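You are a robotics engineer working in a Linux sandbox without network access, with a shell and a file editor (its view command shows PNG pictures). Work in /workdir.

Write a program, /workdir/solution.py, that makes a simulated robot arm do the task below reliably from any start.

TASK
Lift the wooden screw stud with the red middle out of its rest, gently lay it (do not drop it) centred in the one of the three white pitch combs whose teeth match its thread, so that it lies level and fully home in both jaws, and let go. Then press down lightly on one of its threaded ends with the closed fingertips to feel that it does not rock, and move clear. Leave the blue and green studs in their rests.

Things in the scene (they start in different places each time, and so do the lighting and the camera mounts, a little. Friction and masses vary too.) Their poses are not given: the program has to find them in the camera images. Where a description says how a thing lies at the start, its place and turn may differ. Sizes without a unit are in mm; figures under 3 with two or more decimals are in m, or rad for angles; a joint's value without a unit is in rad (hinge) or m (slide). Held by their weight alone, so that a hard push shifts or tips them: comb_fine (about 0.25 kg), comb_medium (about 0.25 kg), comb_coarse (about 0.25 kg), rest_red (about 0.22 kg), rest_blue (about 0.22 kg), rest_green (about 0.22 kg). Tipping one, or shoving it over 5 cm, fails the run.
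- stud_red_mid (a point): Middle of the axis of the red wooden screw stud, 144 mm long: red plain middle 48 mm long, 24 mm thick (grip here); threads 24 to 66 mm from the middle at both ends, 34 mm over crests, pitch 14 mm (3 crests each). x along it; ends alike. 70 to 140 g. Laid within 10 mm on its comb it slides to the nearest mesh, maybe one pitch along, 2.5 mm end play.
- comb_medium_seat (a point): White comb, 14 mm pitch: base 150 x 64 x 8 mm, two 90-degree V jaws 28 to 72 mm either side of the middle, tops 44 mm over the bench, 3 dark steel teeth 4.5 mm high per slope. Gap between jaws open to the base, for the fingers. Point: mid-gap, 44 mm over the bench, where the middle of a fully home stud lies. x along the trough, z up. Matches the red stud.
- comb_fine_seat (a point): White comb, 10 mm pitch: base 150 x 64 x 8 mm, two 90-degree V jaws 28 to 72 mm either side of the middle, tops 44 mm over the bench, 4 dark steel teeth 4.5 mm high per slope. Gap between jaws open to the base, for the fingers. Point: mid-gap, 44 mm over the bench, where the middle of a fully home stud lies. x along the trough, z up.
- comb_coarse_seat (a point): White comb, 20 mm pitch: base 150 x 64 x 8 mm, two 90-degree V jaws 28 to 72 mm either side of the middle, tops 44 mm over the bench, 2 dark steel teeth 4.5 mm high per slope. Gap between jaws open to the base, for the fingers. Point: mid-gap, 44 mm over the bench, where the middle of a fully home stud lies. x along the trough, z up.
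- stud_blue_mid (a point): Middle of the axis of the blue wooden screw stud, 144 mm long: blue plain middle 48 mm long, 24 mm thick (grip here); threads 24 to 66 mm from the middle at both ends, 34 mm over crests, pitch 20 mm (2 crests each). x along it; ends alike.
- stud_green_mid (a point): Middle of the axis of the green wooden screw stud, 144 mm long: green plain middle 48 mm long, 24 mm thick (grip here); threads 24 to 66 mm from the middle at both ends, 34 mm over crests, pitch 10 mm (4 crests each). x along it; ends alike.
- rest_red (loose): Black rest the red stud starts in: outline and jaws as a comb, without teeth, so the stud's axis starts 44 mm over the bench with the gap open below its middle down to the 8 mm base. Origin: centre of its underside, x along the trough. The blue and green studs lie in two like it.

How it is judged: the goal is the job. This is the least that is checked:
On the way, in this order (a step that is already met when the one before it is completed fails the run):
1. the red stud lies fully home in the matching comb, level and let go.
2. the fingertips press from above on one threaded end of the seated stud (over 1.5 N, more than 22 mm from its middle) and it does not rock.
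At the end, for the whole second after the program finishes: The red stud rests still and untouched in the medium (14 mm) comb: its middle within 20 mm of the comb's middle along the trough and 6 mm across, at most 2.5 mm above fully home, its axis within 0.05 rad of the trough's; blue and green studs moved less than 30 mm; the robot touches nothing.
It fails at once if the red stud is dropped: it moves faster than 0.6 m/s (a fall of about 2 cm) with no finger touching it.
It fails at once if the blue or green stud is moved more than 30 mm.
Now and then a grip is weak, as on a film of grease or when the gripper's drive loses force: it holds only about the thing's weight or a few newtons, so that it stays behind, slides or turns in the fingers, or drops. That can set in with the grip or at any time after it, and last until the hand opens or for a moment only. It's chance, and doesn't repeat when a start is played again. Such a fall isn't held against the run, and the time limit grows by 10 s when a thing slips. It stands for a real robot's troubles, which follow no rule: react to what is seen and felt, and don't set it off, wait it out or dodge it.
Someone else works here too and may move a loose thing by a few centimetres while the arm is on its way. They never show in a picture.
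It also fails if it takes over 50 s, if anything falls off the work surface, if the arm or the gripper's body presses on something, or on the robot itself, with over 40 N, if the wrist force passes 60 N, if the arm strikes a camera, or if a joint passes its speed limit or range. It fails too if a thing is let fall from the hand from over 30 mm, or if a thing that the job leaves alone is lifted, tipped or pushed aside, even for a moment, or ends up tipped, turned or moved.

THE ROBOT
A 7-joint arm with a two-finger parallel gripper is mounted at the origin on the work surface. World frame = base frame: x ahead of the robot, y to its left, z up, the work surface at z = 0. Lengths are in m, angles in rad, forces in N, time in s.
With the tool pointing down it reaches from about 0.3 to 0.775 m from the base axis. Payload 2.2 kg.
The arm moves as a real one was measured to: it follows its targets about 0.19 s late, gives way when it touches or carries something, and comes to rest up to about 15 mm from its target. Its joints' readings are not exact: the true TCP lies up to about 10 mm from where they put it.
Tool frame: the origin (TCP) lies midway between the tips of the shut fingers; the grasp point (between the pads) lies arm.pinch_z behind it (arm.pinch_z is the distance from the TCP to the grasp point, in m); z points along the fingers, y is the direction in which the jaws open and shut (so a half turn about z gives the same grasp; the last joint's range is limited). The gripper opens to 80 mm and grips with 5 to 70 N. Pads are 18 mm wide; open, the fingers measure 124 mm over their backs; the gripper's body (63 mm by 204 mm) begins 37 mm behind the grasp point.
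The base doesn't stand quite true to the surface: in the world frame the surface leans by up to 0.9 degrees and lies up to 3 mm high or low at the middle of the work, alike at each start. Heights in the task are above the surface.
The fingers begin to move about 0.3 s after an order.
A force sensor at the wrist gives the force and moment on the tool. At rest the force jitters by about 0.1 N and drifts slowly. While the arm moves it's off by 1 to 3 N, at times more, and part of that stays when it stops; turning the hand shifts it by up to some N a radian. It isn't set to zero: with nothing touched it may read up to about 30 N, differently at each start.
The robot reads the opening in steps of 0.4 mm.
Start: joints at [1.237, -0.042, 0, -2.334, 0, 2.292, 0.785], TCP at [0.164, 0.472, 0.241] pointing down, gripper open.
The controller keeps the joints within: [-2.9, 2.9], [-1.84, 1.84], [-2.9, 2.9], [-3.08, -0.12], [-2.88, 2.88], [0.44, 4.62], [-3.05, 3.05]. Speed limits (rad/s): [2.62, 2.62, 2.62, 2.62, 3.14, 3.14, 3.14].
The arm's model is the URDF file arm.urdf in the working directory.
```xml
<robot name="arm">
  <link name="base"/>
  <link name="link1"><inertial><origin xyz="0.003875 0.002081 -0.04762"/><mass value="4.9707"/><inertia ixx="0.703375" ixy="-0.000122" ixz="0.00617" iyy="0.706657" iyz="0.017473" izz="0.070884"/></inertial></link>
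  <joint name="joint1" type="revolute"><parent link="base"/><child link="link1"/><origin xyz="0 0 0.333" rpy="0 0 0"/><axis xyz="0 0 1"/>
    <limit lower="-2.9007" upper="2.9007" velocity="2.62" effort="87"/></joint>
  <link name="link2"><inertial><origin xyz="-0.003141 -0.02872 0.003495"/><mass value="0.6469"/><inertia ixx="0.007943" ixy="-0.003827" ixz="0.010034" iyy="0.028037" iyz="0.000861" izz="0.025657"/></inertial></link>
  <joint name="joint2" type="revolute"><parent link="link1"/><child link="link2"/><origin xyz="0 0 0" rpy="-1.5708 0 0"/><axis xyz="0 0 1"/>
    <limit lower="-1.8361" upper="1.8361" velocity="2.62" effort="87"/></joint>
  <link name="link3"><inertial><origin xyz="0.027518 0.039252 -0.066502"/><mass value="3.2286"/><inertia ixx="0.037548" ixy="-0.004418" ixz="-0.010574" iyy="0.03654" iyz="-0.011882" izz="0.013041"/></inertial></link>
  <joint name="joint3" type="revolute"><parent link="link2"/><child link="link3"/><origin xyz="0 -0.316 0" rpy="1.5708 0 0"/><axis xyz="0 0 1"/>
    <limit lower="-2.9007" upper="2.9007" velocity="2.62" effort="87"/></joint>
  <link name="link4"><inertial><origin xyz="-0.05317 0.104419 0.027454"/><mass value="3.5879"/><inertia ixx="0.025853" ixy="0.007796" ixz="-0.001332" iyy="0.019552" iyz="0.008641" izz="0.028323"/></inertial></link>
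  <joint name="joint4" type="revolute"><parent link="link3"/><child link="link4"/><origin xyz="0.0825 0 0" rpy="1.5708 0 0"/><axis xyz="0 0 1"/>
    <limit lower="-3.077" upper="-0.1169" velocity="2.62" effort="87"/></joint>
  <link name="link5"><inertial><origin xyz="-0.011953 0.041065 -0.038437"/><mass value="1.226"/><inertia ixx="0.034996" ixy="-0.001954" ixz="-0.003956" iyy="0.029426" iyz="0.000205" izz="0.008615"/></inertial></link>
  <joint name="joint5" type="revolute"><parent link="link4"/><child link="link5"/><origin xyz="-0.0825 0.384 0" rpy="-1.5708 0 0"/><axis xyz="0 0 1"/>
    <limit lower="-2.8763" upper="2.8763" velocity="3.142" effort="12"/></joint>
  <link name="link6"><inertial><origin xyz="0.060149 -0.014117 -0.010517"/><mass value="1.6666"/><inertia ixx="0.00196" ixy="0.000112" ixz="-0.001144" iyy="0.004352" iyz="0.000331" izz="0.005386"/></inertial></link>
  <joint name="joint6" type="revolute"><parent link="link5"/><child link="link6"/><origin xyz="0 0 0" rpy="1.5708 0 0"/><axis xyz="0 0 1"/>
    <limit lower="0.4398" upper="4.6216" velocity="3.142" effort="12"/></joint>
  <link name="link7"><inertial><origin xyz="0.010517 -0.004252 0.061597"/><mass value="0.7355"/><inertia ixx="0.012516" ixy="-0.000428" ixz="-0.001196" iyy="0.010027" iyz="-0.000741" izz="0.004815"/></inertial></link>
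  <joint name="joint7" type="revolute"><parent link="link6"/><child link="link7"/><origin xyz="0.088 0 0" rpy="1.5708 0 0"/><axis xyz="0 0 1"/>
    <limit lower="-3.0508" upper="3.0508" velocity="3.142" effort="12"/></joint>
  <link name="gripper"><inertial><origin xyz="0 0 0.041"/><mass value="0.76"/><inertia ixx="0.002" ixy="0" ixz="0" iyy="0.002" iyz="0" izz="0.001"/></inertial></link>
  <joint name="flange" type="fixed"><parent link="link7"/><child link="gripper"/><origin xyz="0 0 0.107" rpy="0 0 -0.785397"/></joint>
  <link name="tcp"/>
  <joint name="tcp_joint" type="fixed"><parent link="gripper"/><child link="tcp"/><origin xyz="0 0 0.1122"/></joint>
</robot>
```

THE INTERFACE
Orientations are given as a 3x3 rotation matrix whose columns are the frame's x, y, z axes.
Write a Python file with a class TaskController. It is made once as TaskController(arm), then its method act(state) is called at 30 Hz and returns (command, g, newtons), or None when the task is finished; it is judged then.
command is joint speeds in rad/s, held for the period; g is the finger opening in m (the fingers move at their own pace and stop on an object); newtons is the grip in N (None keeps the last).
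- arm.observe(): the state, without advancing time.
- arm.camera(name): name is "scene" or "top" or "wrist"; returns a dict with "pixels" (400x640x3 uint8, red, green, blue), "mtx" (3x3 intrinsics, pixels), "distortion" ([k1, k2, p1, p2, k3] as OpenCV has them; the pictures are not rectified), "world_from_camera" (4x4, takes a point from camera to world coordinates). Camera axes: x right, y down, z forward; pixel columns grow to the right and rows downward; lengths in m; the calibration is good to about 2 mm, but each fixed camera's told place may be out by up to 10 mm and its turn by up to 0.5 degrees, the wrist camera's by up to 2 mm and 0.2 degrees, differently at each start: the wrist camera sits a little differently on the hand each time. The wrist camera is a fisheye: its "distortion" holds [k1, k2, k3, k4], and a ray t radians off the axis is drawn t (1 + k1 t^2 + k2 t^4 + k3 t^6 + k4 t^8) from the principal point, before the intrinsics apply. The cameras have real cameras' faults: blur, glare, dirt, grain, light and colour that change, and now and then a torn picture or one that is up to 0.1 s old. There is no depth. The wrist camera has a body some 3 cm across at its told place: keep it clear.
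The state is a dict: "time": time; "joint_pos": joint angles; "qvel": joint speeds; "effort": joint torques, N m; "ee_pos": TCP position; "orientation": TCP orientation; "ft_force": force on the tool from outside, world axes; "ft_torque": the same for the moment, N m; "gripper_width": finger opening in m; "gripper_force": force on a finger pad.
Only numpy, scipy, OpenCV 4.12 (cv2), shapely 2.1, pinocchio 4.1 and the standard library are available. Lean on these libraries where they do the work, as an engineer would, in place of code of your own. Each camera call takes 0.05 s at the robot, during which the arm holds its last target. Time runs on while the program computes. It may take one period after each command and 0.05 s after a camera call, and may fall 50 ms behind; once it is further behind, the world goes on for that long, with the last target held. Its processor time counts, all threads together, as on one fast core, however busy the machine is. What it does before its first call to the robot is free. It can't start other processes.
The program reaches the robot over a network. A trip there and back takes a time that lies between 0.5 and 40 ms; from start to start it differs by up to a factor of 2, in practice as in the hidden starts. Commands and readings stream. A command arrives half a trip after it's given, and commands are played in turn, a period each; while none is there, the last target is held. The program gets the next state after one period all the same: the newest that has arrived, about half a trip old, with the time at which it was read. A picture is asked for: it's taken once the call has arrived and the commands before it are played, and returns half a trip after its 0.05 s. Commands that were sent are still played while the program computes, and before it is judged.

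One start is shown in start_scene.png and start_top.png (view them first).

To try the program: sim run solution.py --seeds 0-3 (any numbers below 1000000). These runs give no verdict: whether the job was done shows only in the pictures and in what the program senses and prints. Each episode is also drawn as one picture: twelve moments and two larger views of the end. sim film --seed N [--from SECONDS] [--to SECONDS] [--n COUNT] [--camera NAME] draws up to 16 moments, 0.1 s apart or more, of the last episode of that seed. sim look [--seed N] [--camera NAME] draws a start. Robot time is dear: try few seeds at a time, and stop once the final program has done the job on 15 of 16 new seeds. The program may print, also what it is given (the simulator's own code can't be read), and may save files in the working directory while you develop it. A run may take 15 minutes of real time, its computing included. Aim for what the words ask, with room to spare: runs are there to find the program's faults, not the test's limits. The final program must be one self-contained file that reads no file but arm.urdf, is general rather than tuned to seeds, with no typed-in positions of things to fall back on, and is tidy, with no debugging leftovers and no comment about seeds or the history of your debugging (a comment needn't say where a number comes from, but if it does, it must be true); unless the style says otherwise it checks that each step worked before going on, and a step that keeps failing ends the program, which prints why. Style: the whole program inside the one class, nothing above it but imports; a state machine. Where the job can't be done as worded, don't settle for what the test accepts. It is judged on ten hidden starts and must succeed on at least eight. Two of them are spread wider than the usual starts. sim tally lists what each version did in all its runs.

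View /workdir/start_scene.png

View /workdir/start_top.png

```bash
cd /workdir; ls -la; sim --help; nproc; python3 -V
```

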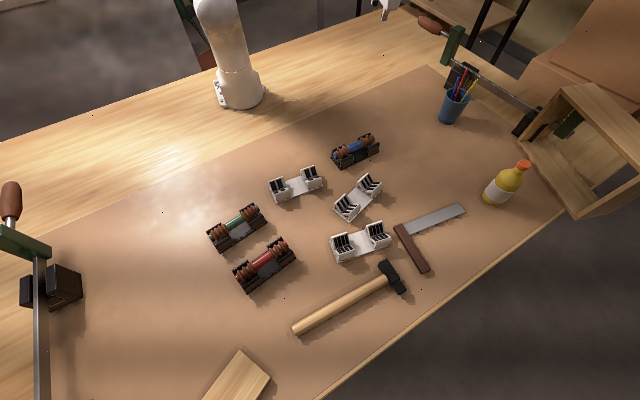

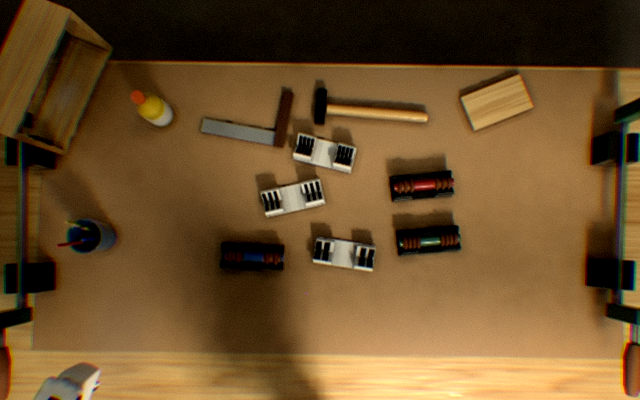

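```text
total 712
drwxr-xr-x  3 agent agent   4096 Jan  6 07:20 .
drwxr-xr-x 23 root  root    4096 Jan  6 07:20 ..
-rw-r--r--  1 agent agent   3568 Jan  1  1970 arm.urdf
drwxr-xr-x  2 agent agent   4096 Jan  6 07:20 pics
-rw-r--r--  1 agent agent 318881 Jan  1  1970 start_scene.png
-rw-r--r--  1 agent agent 391109 Jan  1  1970 start_top.png
usage: sim [-h] {run,look,film,tally} ...

positional arguments:
  {run,look,film,tally}

options:
  -h, --help            show this help message and exit
4
Python 3.13.15
```

```bash
cd /workdir; for c in run look film tally; do sim $c --help; done; ls pics; for s in 1 2 3 4 5 6; do sim look --seed $s --camera top; done; sim look --seed 1 --camera wrist; ls pics
```

```text
usage: sim run [-h] [--seeds SEEDS] [--film] program

positional arguments:
  program

options:
  -h, --help     show this help message and exit
  --seeds SEEDS
  --film
usage: sim look [-h] [--seed SEED] [--camera CAMERA]

options:
  -h, --help       show this help message and exit
  --seed SEED
  --camera CAMERA
usage: sim film [-h] [--seed SEED] [--from START] [--to STOP] [--n N]
                [--camera CAMERA]

options:
  -h, --help       show this help message and exit
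  --seed SEED
  --from START
  --to STOP
  --n N
  --camera CAMERA
usage: sim tally [-h] [program]

positional arguments:
  program

options:
  -h, --help  show this help message and exit
picture: /workdir/pics/look_1.png
picture: /workdir/pics/look_2.png
picture: /workdir/pics/look_3.png
picture: /workdir/pics/look_4.png
picture: /workdir/pics/look_5.png
picture: /workdir/pics/look_6.png
picture: /workdir/pics/look_7.png
look_1.png
look_2.png
look_3.png
look_4.png
look_5.png
look_6.png
look_7.png
```

```bash
cd /workdir; python3 -c "
import cv2,numpy as np
im=[cv2.imread(f'pics/look_{i}.png') for i in range(1,8)]
print([i.shape for i in im])
cv2.imwrite('m.png',np.vstack([np.hstack(im[0:2]),np.hstack(im[2:4]),np.hstack(im[4:6])]))"
```

View /workdir/m.png

View /workdir/pics/look_7.png

```text
[(400, 640, 3), (400, 640, 3), (400, 640, 3), (400, 640, 3), (400, 640, 3), (400, 640, 3), (400, 640, 3)]
```

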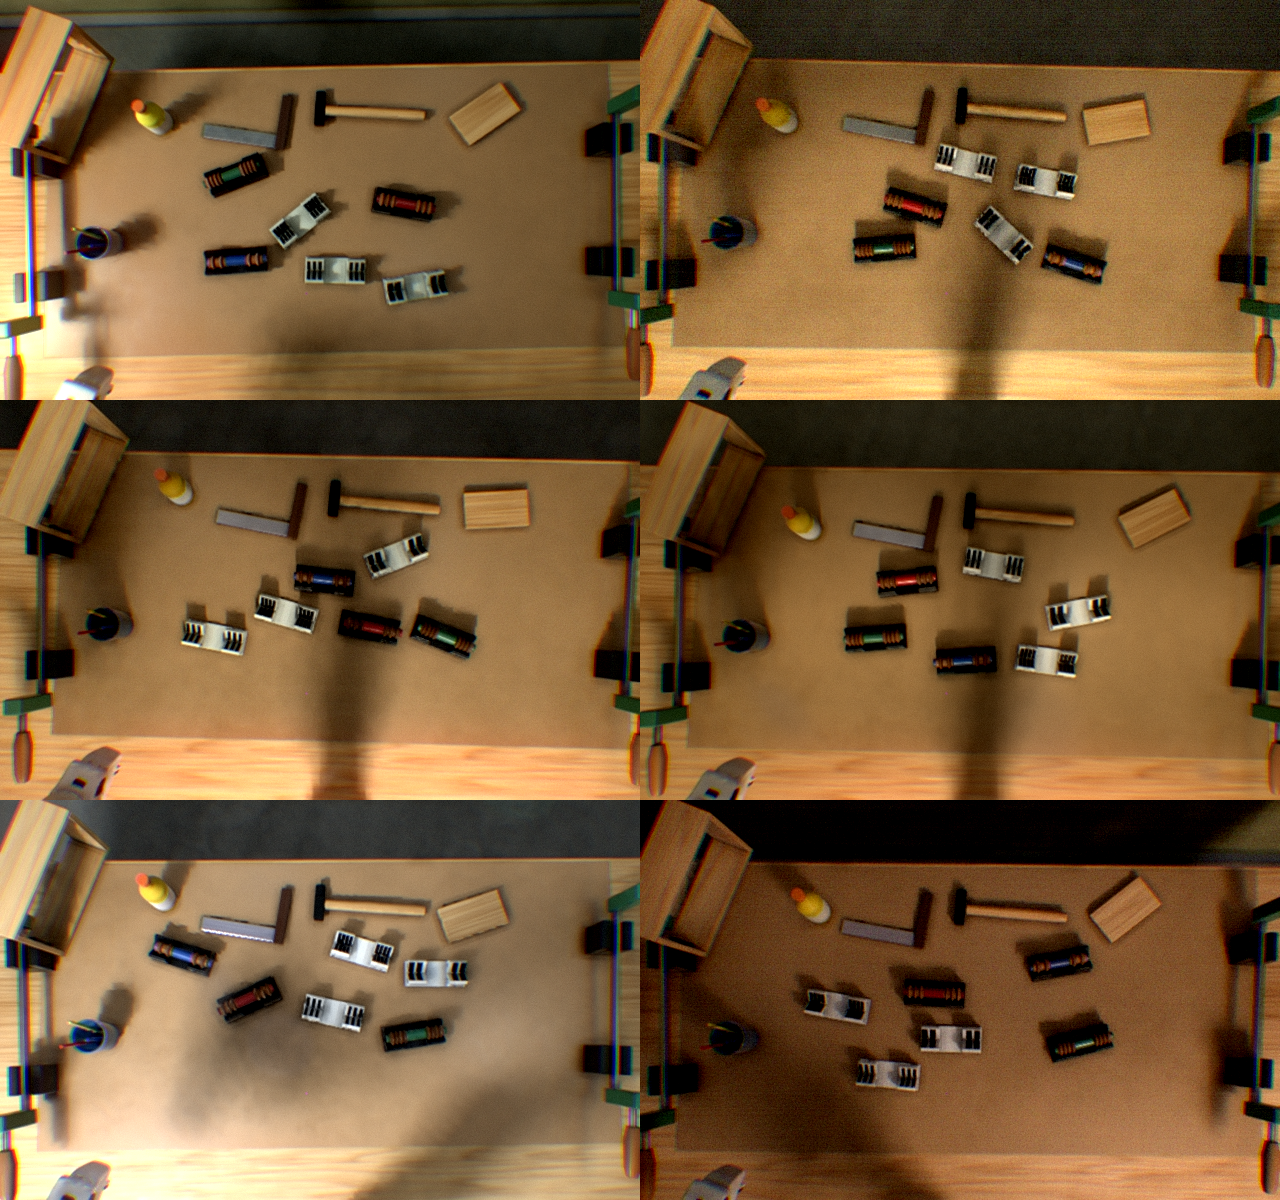

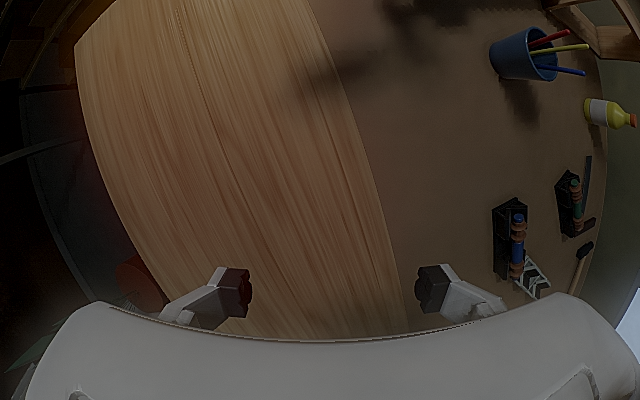

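```bash
cd /workdir; mkdir -p dev data; cat > dev/probe.py <<'E'
import numpy as np, pickle, time, pinocchio as pin
class TaskController:
    def __init__(s, arm):
        s.arm=arm; s.m=pin.buildModelFromUrdf('arm.urdf'); s.d=s.m.createData(); s.f=s.m.getFrameId('tcp')
        s.log=[]; s.pics=[]; s.g=s.run(); s.tag=str(int(time.time()*10)%10**7)
    def fk(s,q):
        pin.framesForwardKinematics(s.m,s.d,q); return s.d.oMf[s.f].copy()
    def ik(s,p,R,q):
        q=q.copy()
        for i in range(60):
            T=s.fk(q); e=np.r_[p-T.translation,pin.log3(R@T.rotation.T)]
            J=pin.computeFrameJacobian(s.m,s.d,q,s.f,pin.LOCAL_WORLD_ALIGNED)
            J[:,2]=0
            q+=0.5*J.T@np.linalg.solve(J@J.T+1e-4*np.eye(6),e)
        return q
    def snap(s,n):
        c=s.arm.camera(n); s.pics.append((n,c,s.arm.observe()))
    def go(s,p,yaw,T,g=0.08):
        R=np.array([[np.cos(yaw),np.sin(yaw),0],[np.sin(yaw),-np.cos(yaw),0],[0,0,-1.]])
        q1=s.ik(np.array(p),R,s.q); q0=s.q.copy(); n=int(T*30)
        for i in range(1,n+1):
            u=i/n; qn=q0+(q1-q0)*(10*u**3-15*u**4+6*u**5); v=(qn-s.q)*30; s.q=qn
            yield v,g,None
        for i in range(25): yield np.zeros(7),g,None
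        print(p,s.st['ee_pos']-p,np.round(s.st['joint_pos']-s.q,4),s.st['ft_force'])
    def run(s):
        s.q=np.array(s.st['joint_pos'])
        print(s.st, s.arm.pinch_z, [a for a in dir(s.arm) if a[0]!='_'])
        for n in ['top','scene','wrist']:
            s.snap(n); print(n,{k:v for k,v in s.pics[-1][1].items() if k!='pixels'})
        T=np.eye(4);T[:3,:3]=s.st['orientation'];T[:3,3]=s.st['ee_pos']
        print(np.linalg.inv(T)@s.pics[-1][1]['world_from_camera'])
        for p,y,T in [([.5,0,.25],1.57,2),([.5,0,.15],1.57,1),([.55,.1,.13],1.57,1),([.55,-.1,.13],1.57,1.2),([.45,-.1,.13],1.57,1),([.45,.1,.13],1.57,1.2)]:
            yield from s.go(p,y,T); s.snap('wrist')
        s.snap('top');s.snap('scene')
        pickle.dump((s.pics,s.log),open(f'data/probe_{s.tag}.pkl','wb'))
    def act(s,st):
        s.st=st
        r=next(s.g,None); s.log.append((st,s.q.copy())); return r
E
time sim run dev/probe.py --seeds 0; ls data pics
```

```text
seed 0: ran (14.34 s)
  peaks (forces smoothed over 0.04 s; joint_speed as a share of its limit): {'wrist_N': 1.47, 'joint_speed': 0.47}
  printed:
    {'time': 0.0, 'joint_pos': array([ 1.23673653e+00, -4.26702448e-02,  1.17498294e-04, -2.33362477e+00,
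           -4.00262257e-08,  2.29261435e+00,  7.85419871e-01]), 'qvel': array([-0.00224884, -0.00112853, -0.00209294, -0.00096629,  0.00075768,
            0.00373088,  0.00026061]), 'effort': array([  0.19357292, -26.65317691,   0.22475893,  20.50001078,
             0.46120015,   2.19964099,  -0.03010699]), 'ee_pos': array([0.16400723, 0.47272938, 0.24194394]), 'orientation': array([[ 3.27791304e-01,  9.44749999e-01,  5.48804216e-04],
           [ 9.44748700e-01, -3.27791763e-01,  1.56647771e-03],
           [ 1.65982332e-03,  5.00429737e-06, -9.99998622e-01]]), 'ft_force': array([  5.35100835,  10.44137968, -17.49930905]), 'ft_torque': array([ 0.26070069, -0.32706099, -0.11828552]), 'gripper_force': 0.0, 'gripper_width': 0.080496} 0.0088 ['PlanningError', 'camera', 'observe', 'pinch_z']
    top {'mtx': array([[504.22222222,   0.        , 333.5       ],
           [  0.        , 504.22222222, 211.38888889],
           [  0.        ,   0.        ,   1.        ]]), 'distortion': array([-0.0024,  0.    ,  0.    ,  0.    ,  0.    ]), 'world_from_camera': array([[-0.01021788, -0.99692745,  0.0776612 ,  0.47276228],
           [-0.99994133,  0.00990763, -0.00437927, -0.00354432],
           [ 0.00359637, -0.07770139, -0.99697019,  1.25436878],
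           [ 0.        ,  0.        ,  0.        ,  1.        ]])}
    scene {'mtx': array([[280.59259259,   0.        , 319.5       ],
           [  0.        , 280.59259259, 199.5       ],
           [  0.        ,   0.        ,   1.        ]]), 'distortion': array([ 0.003 , -0.0001,  0.    ,  0.    ,  0.    ]), 'world_from_camera': array([[ 0.57407293,  0.69964887, -0.4253607 ,  0.88700601],
           [ 0.81878003, -0.48652861,  0.30477725, -0.23718866],
           [ 0.00628691, -0.52324122, -0.85216143,  0.73043057],
           [ 0.        ,  0.        ,  0.        ,  1.        ]])}
    wrist {'mtx': array([[247.428,   0.   , 318.264],
           [  0.   , 247.496, 201.052],
           [  0.   ,   0.   ,   1.   ]]), 'distortion': array([-2.369e-02,  2.620e-03, -2.030e-03,  9.000e-05]), 'world_from_camera': array([[ 9.44660398e-01, -3.09751081e-01, -1.08032403e-01,
             1.79245810e-01],
           [-3.28048908e-01, -8.92771027e-01, -3.08777925e-01,
             5.41700656e-01],
           [-8.03903494e-04,  3.27130190e-01, -9.44978938e-01,
             3.34091066e-01],
           [ 0.00000000e+00,  0.00000000e+00,  0.00000000e+00,
             1.00000000e+00]])}
    [[-2.73650274e-04 -9.44435000e-01 -3.28698124e-01  7.03085475e-02]
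     [ 9.99999636e-01  7.29273923e-06 -8.53481270e-04 -8.21110678e-03]
     [ 8.08454692e-04 -3.28698238e-01  9.44434654e-01 -9.20305928e-02]
     [ 0.00000000e+00  0.00000000e+00  0.00000000e+00  1.00000000e+00]]
    [0.5, 0, 0.25] [ 0.00410281  0.00109753 -0.00410399] [ 0.0097  0.0126 -0.0076  0.0003 -0.      0.023   0.0106] [  5.24877061  10.30169413 -17.6005163 ]
    [0.5, 0, 0.15] [ 0.00044049  0.00089334 -0.0003065 ] [ 0.0097  0.0061 -0.0076  0.0116  0.     -0.0184  0.0105] [  5.22507798  10.53790863 -17.59357426]
    [0.55, 0.1, 0.13] [-1.90848451e-03  4.55162650e-05  1.13424534e-03] [-0.0072 -0.0083  0.0074 -0.0108  0.0001  0.0075 -0.0175] [  5.18961143  10.5290746  -17.42693497]
    [0.55, -0.1, 0.13] [-0.00103955  0.00028613  0.00175726] [ 0.0017 -0.0083 -0.0014 -0.0092  0.0001  0.0075  0.009 ] [  5.14069527  10.44311542 -17.48515431]
    [0.45, -0.1, 0.13] [ 0.00476728  0.00136932 -0.00241688] [ 0.0066  0.0211 -0.0014  0.0263  0.     -0.0216  0.0136] [  5.22353612  10.34156234 -17.46672136]
    [0.45, 0.1, 0.13] [ 0.00453444  0.00059878 -0.00236513] [-0.0111  0.0211  0.0098  0.0261  0.0001 -0.0204 -0.0166] [  5.16817507  10.61770635 -17.38503503]
seed 0 drawn, picture: /workdir/pics/film_1_0.png
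1 run
data:
probe_2200803.pkl

pics:
film_1_0.png
look_1.png
look_2.png
look_3.png
look_4.png
look_5.png
look_6.png
look_7.png

real	0m30.290s
user	0m0.033s
sys	0m0.008s
```

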